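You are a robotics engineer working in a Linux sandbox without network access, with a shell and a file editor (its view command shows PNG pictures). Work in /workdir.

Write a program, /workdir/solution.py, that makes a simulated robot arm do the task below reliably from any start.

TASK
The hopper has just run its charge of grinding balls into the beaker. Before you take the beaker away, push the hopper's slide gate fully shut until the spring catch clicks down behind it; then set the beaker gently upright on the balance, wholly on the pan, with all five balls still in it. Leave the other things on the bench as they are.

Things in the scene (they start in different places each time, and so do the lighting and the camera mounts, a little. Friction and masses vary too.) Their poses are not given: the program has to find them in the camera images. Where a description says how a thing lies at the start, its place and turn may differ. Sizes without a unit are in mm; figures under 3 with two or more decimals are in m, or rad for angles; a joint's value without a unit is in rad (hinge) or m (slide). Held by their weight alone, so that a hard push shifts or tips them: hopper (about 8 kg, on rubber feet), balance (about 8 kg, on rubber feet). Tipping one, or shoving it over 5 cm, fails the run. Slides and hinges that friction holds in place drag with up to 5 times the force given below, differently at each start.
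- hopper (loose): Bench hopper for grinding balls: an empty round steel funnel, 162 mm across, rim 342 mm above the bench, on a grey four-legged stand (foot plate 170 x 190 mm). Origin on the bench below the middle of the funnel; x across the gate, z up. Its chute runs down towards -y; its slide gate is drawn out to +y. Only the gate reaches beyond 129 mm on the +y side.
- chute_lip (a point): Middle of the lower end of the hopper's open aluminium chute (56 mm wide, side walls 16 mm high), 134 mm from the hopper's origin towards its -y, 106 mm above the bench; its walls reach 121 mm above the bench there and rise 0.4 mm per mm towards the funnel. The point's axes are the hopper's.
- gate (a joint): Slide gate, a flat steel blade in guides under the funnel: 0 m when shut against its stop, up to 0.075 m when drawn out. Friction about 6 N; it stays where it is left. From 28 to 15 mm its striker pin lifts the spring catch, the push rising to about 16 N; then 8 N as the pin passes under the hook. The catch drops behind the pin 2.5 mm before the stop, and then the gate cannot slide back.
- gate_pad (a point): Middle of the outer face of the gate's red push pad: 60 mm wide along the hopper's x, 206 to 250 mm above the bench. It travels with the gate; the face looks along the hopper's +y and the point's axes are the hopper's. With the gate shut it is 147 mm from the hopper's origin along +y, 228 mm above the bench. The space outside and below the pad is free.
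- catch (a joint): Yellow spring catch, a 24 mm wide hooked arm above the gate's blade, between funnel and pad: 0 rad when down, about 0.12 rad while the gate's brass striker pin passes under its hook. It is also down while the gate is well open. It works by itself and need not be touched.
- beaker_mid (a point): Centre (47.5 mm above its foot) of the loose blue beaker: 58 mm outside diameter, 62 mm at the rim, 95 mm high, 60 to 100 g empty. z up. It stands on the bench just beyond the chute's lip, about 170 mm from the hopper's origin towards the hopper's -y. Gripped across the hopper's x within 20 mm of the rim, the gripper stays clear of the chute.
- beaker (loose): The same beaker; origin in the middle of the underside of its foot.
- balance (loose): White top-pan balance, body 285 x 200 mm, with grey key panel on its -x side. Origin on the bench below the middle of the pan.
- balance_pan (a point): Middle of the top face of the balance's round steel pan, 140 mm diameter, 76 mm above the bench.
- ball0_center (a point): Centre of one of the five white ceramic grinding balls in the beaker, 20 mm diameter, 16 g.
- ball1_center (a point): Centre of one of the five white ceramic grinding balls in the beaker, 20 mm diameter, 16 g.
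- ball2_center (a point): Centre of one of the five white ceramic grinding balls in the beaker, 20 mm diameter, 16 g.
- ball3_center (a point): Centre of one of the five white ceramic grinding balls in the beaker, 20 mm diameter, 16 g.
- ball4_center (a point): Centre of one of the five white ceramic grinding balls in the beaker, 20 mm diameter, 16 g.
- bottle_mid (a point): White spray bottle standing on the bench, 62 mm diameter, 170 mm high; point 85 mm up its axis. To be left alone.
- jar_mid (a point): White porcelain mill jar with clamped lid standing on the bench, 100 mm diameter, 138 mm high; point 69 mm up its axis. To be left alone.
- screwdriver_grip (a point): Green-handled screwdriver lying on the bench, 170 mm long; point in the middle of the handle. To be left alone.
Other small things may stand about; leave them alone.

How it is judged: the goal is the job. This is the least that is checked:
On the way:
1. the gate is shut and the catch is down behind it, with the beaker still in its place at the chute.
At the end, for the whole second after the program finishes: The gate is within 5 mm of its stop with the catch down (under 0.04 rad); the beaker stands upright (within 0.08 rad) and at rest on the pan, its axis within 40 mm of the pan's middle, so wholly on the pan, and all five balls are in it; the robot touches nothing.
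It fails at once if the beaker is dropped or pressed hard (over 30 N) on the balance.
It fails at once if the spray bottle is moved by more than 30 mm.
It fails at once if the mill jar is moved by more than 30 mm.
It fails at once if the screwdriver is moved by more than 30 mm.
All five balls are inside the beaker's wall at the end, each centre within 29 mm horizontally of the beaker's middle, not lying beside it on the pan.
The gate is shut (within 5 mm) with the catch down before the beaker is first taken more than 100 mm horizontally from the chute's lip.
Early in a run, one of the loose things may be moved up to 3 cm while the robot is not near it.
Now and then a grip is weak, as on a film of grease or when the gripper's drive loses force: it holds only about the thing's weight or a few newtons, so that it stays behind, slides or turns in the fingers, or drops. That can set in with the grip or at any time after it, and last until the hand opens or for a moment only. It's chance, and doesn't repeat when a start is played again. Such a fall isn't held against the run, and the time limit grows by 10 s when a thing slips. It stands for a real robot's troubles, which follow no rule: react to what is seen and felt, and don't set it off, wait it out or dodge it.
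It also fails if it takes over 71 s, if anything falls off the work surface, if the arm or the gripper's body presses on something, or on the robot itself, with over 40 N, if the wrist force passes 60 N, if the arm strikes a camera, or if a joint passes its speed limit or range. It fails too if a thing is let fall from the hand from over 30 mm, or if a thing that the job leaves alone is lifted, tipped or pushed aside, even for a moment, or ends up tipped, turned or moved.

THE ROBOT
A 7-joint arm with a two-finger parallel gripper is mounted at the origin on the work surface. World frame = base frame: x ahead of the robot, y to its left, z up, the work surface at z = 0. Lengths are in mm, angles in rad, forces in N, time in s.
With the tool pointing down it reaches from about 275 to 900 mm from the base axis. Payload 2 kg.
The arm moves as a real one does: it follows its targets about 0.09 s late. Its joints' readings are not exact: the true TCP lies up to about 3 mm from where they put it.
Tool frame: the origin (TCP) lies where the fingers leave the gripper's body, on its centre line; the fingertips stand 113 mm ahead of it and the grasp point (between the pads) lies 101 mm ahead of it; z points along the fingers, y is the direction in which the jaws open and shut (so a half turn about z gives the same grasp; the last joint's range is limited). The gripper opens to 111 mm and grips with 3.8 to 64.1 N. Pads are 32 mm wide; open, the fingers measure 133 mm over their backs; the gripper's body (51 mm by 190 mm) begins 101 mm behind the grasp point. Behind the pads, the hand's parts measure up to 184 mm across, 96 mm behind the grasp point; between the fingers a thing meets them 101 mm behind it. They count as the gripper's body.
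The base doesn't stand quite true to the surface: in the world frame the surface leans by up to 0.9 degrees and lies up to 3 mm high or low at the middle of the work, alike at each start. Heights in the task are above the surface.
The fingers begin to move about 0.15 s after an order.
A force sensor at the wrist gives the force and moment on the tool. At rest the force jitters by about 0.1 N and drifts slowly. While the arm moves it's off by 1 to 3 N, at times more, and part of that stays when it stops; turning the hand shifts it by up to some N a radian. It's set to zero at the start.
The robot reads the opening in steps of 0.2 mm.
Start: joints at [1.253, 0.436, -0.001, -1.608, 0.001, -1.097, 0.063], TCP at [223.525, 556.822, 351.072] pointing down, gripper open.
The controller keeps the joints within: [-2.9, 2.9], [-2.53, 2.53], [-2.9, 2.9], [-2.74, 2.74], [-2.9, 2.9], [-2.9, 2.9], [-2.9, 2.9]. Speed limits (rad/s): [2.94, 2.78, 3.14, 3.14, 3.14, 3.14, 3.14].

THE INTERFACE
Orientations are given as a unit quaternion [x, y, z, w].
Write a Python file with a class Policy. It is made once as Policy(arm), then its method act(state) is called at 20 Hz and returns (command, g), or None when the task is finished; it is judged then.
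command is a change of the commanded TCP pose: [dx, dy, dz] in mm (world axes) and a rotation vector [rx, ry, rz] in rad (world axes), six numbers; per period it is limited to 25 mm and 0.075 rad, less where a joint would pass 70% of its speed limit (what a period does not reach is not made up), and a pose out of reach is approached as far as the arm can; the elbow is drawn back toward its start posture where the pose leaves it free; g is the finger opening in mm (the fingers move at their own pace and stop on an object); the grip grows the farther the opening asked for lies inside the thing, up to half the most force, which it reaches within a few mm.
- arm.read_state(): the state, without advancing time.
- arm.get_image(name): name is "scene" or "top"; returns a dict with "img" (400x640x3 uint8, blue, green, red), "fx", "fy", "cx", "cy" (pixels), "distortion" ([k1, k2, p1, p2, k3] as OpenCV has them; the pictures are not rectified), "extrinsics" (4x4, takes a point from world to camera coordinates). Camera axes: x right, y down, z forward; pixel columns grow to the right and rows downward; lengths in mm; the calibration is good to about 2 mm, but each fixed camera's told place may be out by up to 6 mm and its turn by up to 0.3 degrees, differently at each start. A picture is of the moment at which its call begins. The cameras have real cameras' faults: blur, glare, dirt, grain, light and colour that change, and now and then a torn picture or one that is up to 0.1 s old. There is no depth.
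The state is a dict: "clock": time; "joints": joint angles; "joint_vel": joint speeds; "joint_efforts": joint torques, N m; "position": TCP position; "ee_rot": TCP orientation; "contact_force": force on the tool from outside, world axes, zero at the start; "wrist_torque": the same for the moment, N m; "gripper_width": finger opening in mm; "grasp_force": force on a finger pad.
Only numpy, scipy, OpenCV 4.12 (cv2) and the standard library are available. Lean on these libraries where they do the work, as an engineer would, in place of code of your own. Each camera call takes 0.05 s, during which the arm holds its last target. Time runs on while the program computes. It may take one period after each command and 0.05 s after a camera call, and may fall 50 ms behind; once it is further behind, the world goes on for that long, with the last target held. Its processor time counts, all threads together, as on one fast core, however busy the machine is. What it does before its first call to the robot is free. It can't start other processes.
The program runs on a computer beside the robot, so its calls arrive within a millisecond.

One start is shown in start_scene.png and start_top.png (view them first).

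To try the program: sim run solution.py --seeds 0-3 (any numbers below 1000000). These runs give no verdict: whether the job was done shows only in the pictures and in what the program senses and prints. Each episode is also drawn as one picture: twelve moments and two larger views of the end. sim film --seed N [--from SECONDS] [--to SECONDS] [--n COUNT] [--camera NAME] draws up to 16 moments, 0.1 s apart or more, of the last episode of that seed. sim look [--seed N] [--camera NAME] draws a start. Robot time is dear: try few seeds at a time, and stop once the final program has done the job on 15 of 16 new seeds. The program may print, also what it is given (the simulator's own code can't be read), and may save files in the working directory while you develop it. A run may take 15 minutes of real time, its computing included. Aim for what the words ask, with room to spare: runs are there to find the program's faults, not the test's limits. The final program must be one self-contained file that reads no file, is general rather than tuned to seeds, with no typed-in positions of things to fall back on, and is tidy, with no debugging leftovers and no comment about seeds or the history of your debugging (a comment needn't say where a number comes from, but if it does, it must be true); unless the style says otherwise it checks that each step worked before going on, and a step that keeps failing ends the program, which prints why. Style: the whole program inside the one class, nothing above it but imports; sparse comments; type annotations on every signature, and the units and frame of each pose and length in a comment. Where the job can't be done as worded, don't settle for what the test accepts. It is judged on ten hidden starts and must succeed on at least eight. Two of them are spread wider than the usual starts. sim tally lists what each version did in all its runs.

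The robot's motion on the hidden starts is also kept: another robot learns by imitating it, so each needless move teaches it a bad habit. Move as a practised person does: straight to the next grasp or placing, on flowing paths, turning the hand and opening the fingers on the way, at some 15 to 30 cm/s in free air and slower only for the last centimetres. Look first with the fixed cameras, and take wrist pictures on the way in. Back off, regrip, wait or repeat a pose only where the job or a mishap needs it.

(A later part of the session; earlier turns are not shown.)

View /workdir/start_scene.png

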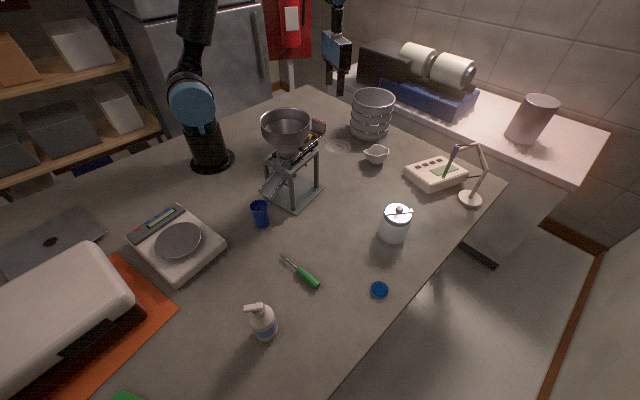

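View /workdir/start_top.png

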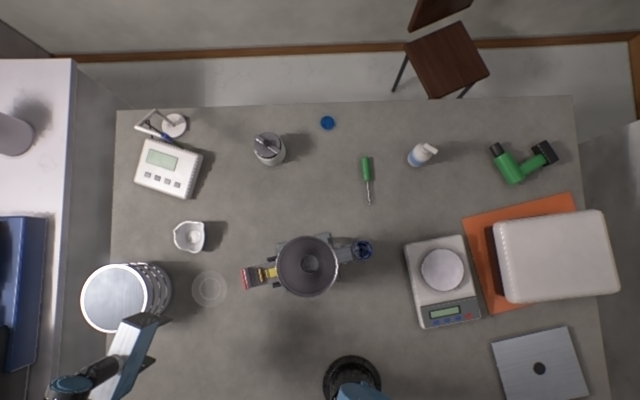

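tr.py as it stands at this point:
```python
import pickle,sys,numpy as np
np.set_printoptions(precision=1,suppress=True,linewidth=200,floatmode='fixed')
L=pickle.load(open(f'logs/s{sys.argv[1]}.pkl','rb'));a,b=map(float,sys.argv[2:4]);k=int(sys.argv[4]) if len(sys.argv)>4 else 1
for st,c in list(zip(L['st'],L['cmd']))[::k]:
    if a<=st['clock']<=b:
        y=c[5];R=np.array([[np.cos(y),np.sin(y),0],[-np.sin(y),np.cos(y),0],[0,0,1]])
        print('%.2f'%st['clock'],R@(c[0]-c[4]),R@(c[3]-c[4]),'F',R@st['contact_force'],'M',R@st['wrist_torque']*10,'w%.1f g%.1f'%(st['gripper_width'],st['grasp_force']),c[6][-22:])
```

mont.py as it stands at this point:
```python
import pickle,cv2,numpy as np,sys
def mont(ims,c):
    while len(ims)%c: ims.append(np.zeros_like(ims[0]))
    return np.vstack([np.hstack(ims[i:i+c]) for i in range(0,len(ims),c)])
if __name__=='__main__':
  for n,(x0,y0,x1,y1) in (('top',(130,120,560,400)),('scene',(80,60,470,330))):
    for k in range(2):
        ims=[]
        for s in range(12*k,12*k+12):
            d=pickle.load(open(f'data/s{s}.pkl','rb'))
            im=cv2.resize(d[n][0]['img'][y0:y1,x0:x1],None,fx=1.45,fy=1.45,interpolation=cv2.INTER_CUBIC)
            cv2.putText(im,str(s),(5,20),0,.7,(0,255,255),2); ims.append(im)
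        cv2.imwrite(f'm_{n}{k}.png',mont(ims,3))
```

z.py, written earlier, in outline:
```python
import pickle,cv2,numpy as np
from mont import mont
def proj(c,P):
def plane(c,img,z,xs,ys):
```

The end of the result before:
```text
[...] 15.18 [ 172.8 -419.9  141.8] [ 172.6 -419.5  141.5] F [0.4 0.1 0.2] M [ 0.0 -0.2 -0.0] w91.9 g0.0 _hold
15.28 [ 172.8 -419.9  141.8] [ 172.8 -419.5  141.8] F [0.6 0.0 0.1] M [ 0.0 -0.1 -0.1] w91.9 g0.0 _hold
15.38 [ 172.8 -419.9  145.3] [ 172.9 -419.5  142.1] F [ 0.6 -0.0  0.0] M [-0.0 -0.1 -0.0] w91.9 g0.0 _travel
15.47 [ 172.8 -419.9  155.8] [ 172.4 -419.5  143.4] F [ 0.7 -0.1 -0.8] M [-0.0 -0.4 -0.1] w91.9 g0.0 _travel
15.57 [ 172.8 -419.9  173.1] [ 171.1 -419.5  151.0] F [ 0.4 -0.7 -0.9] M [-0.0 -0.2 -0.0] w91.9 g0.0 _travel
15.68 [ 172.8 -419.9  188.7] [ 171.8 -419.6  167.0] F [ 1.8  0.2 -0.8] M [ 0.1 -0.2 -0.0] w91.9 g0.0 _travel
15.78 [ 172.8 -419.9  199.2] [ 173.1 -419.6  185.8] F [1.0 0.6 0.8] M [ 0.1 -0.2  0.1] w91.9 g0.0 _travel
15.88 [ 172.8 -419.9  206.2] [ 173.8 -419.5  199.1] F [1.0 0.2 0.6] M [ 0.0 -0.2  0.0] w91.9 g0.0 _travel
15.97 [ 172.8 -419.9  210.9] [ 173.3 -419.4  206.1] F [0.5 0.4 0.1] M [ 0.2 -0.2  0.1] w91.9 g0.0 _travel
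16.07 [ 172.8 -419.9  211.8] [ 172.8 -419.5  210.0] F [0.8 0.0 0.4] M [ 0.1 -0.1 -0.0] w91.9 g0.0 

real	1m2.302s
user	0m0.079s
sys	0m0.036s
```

View /workdir/pics/film_26_0.png

```bash
cd /workdir; python3 tr.py 1 2.6 6.8 2; python3 tr.py 0 14.4 14.95; python3 tr.py 1 13.4 14.2; cat > im.py <<'E'
import pickle,sys,cv2,numpy as np
from mont import mont
from z import proj
ims=[]
for s in sys.argv[1:]:
  L=pickle.load(open(f'logs/s{s}.pkl','rb'));T=np.array([s['clock'] for s in L['st']])
  for t,n,c in L['img'][6:]:
    tip=L['cmd'][np.argmin(abs(T-t))][3];u,v=proj(c,tip).astype(int);u=np.clip(u,60,580);v=np.clip(v,60,340)
    im=cv2.resize(c['img'][v-60:v+60,u-60:u+60],None,fx=3.8,fy=3.8,interpolation=cv2.INTER_CUBIC);cv2.putText(im,f'{s} {t:.1f}',(5,20),0,.7,(0,255,255),2);ims.append(im)
cv2.imwrite('z.png',mont(ims,4))
E
python3 im.py 0 1
```

View /workdir/z.png

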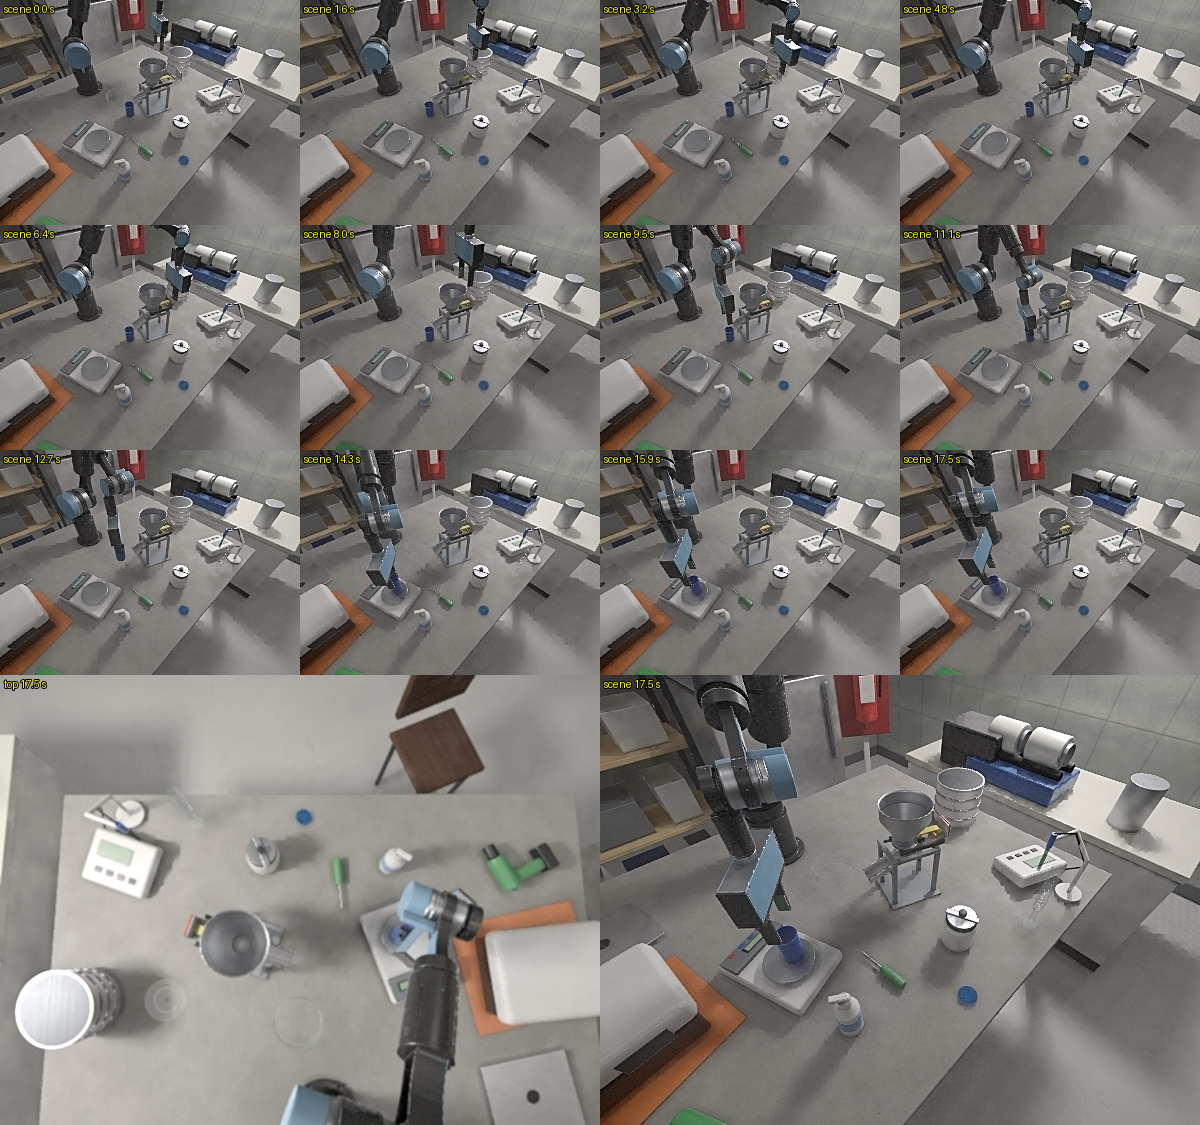

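```text
2.65 [ -0.0 206.8 213.0] [ -0.0 211.1 213.2] F [0.5 0.7 0.3] M [-0.1 -0.1 -0.1] w0.4 g0.0 
2.75 [ -0.0 203.8 213.0] [  0.1 208.0 213.3] F [0.3 0.4 0.5] M [ 0.1 -0.0  0.0] w0.4 g0.0 
2.85 [ -0.0 200.8 213.0] [  0.2 207.5 213.6] F [ 0.4  8.2 -1.1] M [16.0  0.2 -0.1] w0.4 g3.9 
2.95 [ -0.0 197.8 213.0] [  0.2 207.4 213.7] F [ 0.8 12.8 -2.1] M [25.2 -1.5 -0.0] w0.4 g6.0 
3.05 [ -0.0 194.8 213.0] [  0.2 205.5 213.8] F [ 1.5 12.3 -2.7] M [25.2 -2.5  0.1] w0.4 g6.1 
3.15 [ -0.0 191.8 213.0] [  0.2 202.4 213.8] F [ 1.5 12.7 -1.9] M [25.0 -2.0 -0.1] w0.4 g6.1 
3.25 [ -0.0 188.8 213.0] [  0.1 199.4 213.8] F [ 1.5 13.0 -2.5] M [25.0 -1.6  0.1] w0.4 g6.1 
3.35 [  0.0 185.8 213.0] [  0.1 196.4 213.8] F [ 0.7 12.3 -2.2] M [25.0 -1.6  0.0] w0.4 g6.1 
3.45 [  0.0 182.8 213.0] [  0.1 193.4 213.8] F [ 1.0 12.8 -1.6] M [25.1 -1.4  0.0] w0.4 g6.1 
3.55 [  0.0 179.8 213.0] [  0.1 191.2 213.9] F [ 0.9 15.8 -2.4] M [31.0 -0.8 -0.1] w0.4 g7.5 
3.65 [  0.0 176.8 213.0] [  0.1 189.2 213.9] F [ 1.5 16.2 -3.3] M [32.1 -1.8  0.0] w0.4 g7.8 
3.75 [  0.0 173.8 213.0] [  0.1 186.5 214.0] F [ 1.9 16.8 -2.7] M [33.4 -1.6 -0.0] w0.4 g8.1 
3.85 [  0.0 170.8 213.0] [  0.1 183.8 214.0] F [ 1.4 17.7 -3.1] M [34.8 -1.6 -0.1] w0.4 g8.5 
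3.95 [  0.0 167.8 213.0] [  0.1 181.3 214.0] F [ 0.7 18.2 -3.5] M [36.7 -1.4  0.1] w0.4 g8.9 
4.05 [  0.0 164.8 213.0] [  0.0 177.6 214.0] F [ 2.1 15.0 -2.3] M [28.5 -3.3 -0.0] w0.4 g6.9 
4.15 [  0.0 162.8 213.0] [  0.1 173.3 213.9] F [ 0.8 14.4 -1.4] M [29.1 -0.3 -0.1] w0.4 g7.1 
4.25 [  0.0 161.8 213.0] [  0.0 170.1 213.9] F [ 1.2 11.4 -3.1] M [23.7 -1.8 -0.1] w0.4 g5.7 
4.35 [  0.0 160.8 213.0] [  0.1 167.6 213.8] F [0.2 7.9 0.2] M [15.0  0.8 -0.0] w0.4 g3.7 
4.45 [  0.0 159.8 213.0] [  0.1 166.6 213.9] F [-0.4 11.6 -1.4] M [22.8  1.4 -0.2] w0.4 g5.5 
4.55 [  0.0 158.8 213.0] [  0.0 166.5 213.9] F [ 0.4 12.6 -0.8] M [24.6  0.3 -0.1] w0.4 g6.0 
4.65 [  0.0 157.8 213.0] [  0.0 165.9 213.9] F [ 0.6 12.3 -0.8] M [24.7 -0.1 -0.1] w0.4 g6.0 
4.75 [  0.0 156.8 213.0] [  0.0 164.8 213.9] F [ 0.4 12.7 -0.7] M [24.6  0.2 -0.2] w0.4 g6.0 
4.85 [  0.0 155.8 213.0] [  0.0 164.0 214.0] F [ 0.2 14.3 -0.6] M [28.0  0.6 -0.2] w0.4 g6.8 
4.95 [  0.0 154.8 213.0] [  0.0 164.0 214.0] F [ 0.2 15.5 -1.2] M [31.0  0.3 -0.1] w0.4 g7.6 
5.05 [  0.0 153.8 213.0] [  0.0 164.0 214.1] F [ 0.3 17.4 -1.5] M [34.8  0.1 -0.1] w0.4 g8.5 
5.15 [  0.0 152.8 213.0] [  0.0 164.0 214.1] F [ 0.5 19.2 -1.8] M [38.3 -0.1 -0.1] w0.4 g9.4 
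5.25 [  0.0 151.8 213.0] [  0.0 164.0 214.2] F [ 0.6 21.1 -2.4] M [42.2 -0.2 -0.2] w0.4 g10.3 
5.35 [  0.0 150.8 213.0] [  0.1 163.9 214.2] F [ 0.7 22.7 -2.6] M [45.8 -0.3 -0.0] w0.4 g11.1 
5.45 [  0.0 149.8 213.0] [  0.1 163.8 214.3] F [ 0.6 24.3 -2.3] M [48.8 -0.1 -0.0] w0.4 g11.9 
5.55 [  0.0 148.8 213.0] [  0.1 163.6 214.5] F [ 0.5 25.4 -0.7] M [51.0  0.6 -0.0] w0.4 g12.5 
5.65 [  0.0 147.8 213.0] [  0.1 163.3 214.8] F [ 0.0 26.5  0.2] M [53.2  1.4 -0.1] w0.4 g13.0 
5.75 [  0.0 146.8 213.0] [  0.2 162.9 215.1] F [-0.4 27.9  1.7] M [55.3  2.0 -0.0] w0.4 g13.6 
5.85 [  0.0 150.8 213.0] [  0.2 162.6 215.4] F [-0.7 28.1  2.4] M [56.3  2.7 -0.1] w0.4 g13.9 _travel
5.95 [  0.0 156.0 213.0] [  0.1 162.6 215.6] F [ 0.7 21.7 -4.2] M [43.9 -0.9  0.2] w0.4 g10.7 _travel
6.05 [  0.0 158.8 213.0] [ -0.0 163.4 214.8] F [ 2.1 15.8 -9.8] M [33.4 -2.8  0.4] w0.4 g7.9 _travel
6.25 [ -0.0 158.7 218.1] [  0.0 164.1 213.9] F [ 0.6 10.7 -2.0] M [21.2 -0.9  0.1] w0.4 g5.1 _travel
6.35 [ -0.0 158.3 229.9] [ -0.3 163.8 215.2] F [  2.2  13.0 -14.0] M [27.6 -4.6  0.2] w0.4 g6.2 _travel
6.45 [ -0.0 156.8 248.6] [ -0.6 163.6 223.2] F [  2.5  14.3 -12.5] M [31.4 -3.6 -0.1] w18.2 g6.9 _travel
6.55 [ -0.1 152.5 273.8] [ -1.7 163.3 239.5] F [ -0.7  16.4 -13.5] M [35.7  3.6  1.2] w46.0 g7.2 _travel
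6.65 [ -0.1 144.3 300.3] [ -3.4 156.3 262.9] F [-0.6 -1.1 -1.3] M [-0.4  0.7  0.2] w74.9 g0.0 _travel
6.75 [ -0.2 131.5 324.9] [ -1.0 147.7 291.5] F [1.1 0.8 0.7] M [ 0.5 -0.3 -0.0] w89.8 g0.0 _travel
14.43 [ 172.8 -419.9  143.6] [ 173.1 -419.4  146.2] F [ 0.5 -0.0 -1.5] M [-0.0 -0.1  0.0] w59.0 g32.1 
14.47 [ 172.8 -419.9  143.0] [ 173.1 -419.5  145.5] F [ 0.6  0.0 -1.3] M [-0.0 -0.2 -0.0] w59.0 g32.1 
14.53 [ 172.8 -419.9  142.4] [ 173.1 -419.5  144.8] F [ 0.6  0.1 -1.2] M [-0.0 -0.3 -0.2] w59.0 g32.1 
14.57 [ 172.8 -419.9  141.8] [ 173.0 -419.5  144.1] F [0.5 0.0 0.7] M [-0.4 -0.2 -0.0] w59.0 g32.1 
14.62 [ 172.8 -419.9  141.8] [ 173.1 -419.9  143.8] F [-0.6 -0.6 10.8] M [1.1 5.2 0.0] w59.0 g32.1 _hold
14.68 [ 172.8 -419.9  141.8] [ 173.2 -420.0  143.7] F [-1.5  0.1 14.5] M [2.4 7.8 0.3] w59.0 g32.1 _hold
14.72 [ 172.8 -419.9  141.8] [ 173.3 -420.1  143.6] F [-3.0  0.7 19.8] M [ 4.4 11.2  0.5] w59.0 g32.1 _hold
14.78 [ 172.8 -419.9  141.8] [ 173.3 -420.1  143.5] F [-4.6  1.3 24.2] M [ 5.2 14.5  0.4] w59.0 g32.1 _hold
14.82 [ 172.8 -419.9  141.8] [ 173.8 -419.9  142.9] F [ 0.6 -0.1  0.7] M [-0.0 -0.8 -0.0] w65.2 g0.0 _hold
14.88 [ 172.8 -419.9  141.8] [ 173.4 -419.6  142.2] F [ 0.8 -0.2 -0.1] M [ 0.1 -0.4 -0.0] w77.0 g0.0 _hold
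14.93 [ 172.8 -419.9  141.8] [ 172.9 -419.5  141.7] F [ 0.6 -0.2 -0.2] M [ 0.0 -0.1 -0.0] w86.5 g0.0 _hold
13.40 [ 128.1 -450.3  146.0] [ 128.6 -449.5  148.6] F [ 0.1 -0.1 -1.4] M [-0.0 -0.1  0.0] w58.4 g32.1 
13.45 [ 128.1 -450.3  145.4] [ 128.5 -449.7  148.1] F [-0.0 -0.3 -1.3] M [0.0 0.0 0.1] w58.4 g32.1 
13.50 [ 128.1 -450.3  144.8] [ 128.5 -449.8  147.5] F [-0.1  0.1 -1.4] M [ 0.1  0.0 -0.0] w58.4 g32.1 
13.55 [ 128.1 -450.3  144.2] [ 128.5 -449.9  146.8] F [ 0.1  0.2 -1.1] M [ 0.1 -0.1  0.1] w58.4 g32.1 
13.60 [ 128.1 -450.3  143.6] [ 128.5 -449.9  146.1] F [ 0.0 -0.2 -1.5] M [ 0.1 -0.1  0.0] w58.4 g32.1 
13.65 [ 128.1 -450.3  143.0] [ 128.4 -449.9  145.3] F [ 0.4  0.0 -1.7] M [ 0.2 -0.1 -0.0] w58.4 g32.1 
13.70 [ 128.1 -450.3  142.4] [ 128.4 -449.9  144.5] F [ 0.0 -0.1 -1.8] M [ 0.0 -0.1  0.0] w58.4 g32.1 
13.75 [ 128.1 -450.3  142.4] [ 128.4 -450.1  144.1] F [-0.2  0.2  8.2] M [1.6 3.6 0.0] w58.4 g32.1 _hold
13.80 [ 128.1 -450.3  142.4] [ 128.5 -450.3  144.0] F [-0.9  0.8  9.7] M [ 3.0  5.6 -0.1] w58.4 g32.1 _hold
13.85 [ 128.1 -450.3  142.4] [ 128.6 -450.4  144.0] F [-1.3  1.3 12.4] M [4.0 7.5 0.0] w58.4 g32.1 _hold
13.90 [ 128.1 -450.3  142.4] [ 128.7 -450.5  143.9] F [-1.9  1.6 15.3] M [ 5.1  9.8 -0.0] w58.4 g32.1 _hold
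13.95 [ 128.1 -450.3  142.4] [ 129.1 -450.4  143.3] F [0.3 0.1 0.1] M [-0.2 -0.6  0.0] w64.6 g0.0 _hold
14.00 [ 128.1 -450.3  142.4] [ 128.7 -450.1  142.6] F [ 0.0 -0.1 -0.2] M [0.1 0.1 0.0] w76.2 g0.0 _hold
14.05 [ 128.1 -450.3  142.4] [ 128.3 -449.9  142.1] F [-0.1 -0.1 -0.0] M [ 0.1  0.2 -0.0] w86.3 g0.0 _hold
14.10 [ 128.1 -450.3  142.4] [ 128.1 -449.8  141.9] F [-0.0  0.2  0.1] M [0.1 0.1 0.0] w90.0 g0.0 _hold
14.15 [ 128.1 -450.3  142.4] [ 128.1 -449.8  141.7] F [0.3 0.1 0.1] M [ 0.1 -0.1  0.0] w91.3 g0.0 _hold
14.20 [ 128.1 -450.3  142.4] [ 128.0 -449.8  141.6] F [0.2 0.1 0.1] M [ 0.0  0.0 -0.0] w91.7 g0.0 _hold
```

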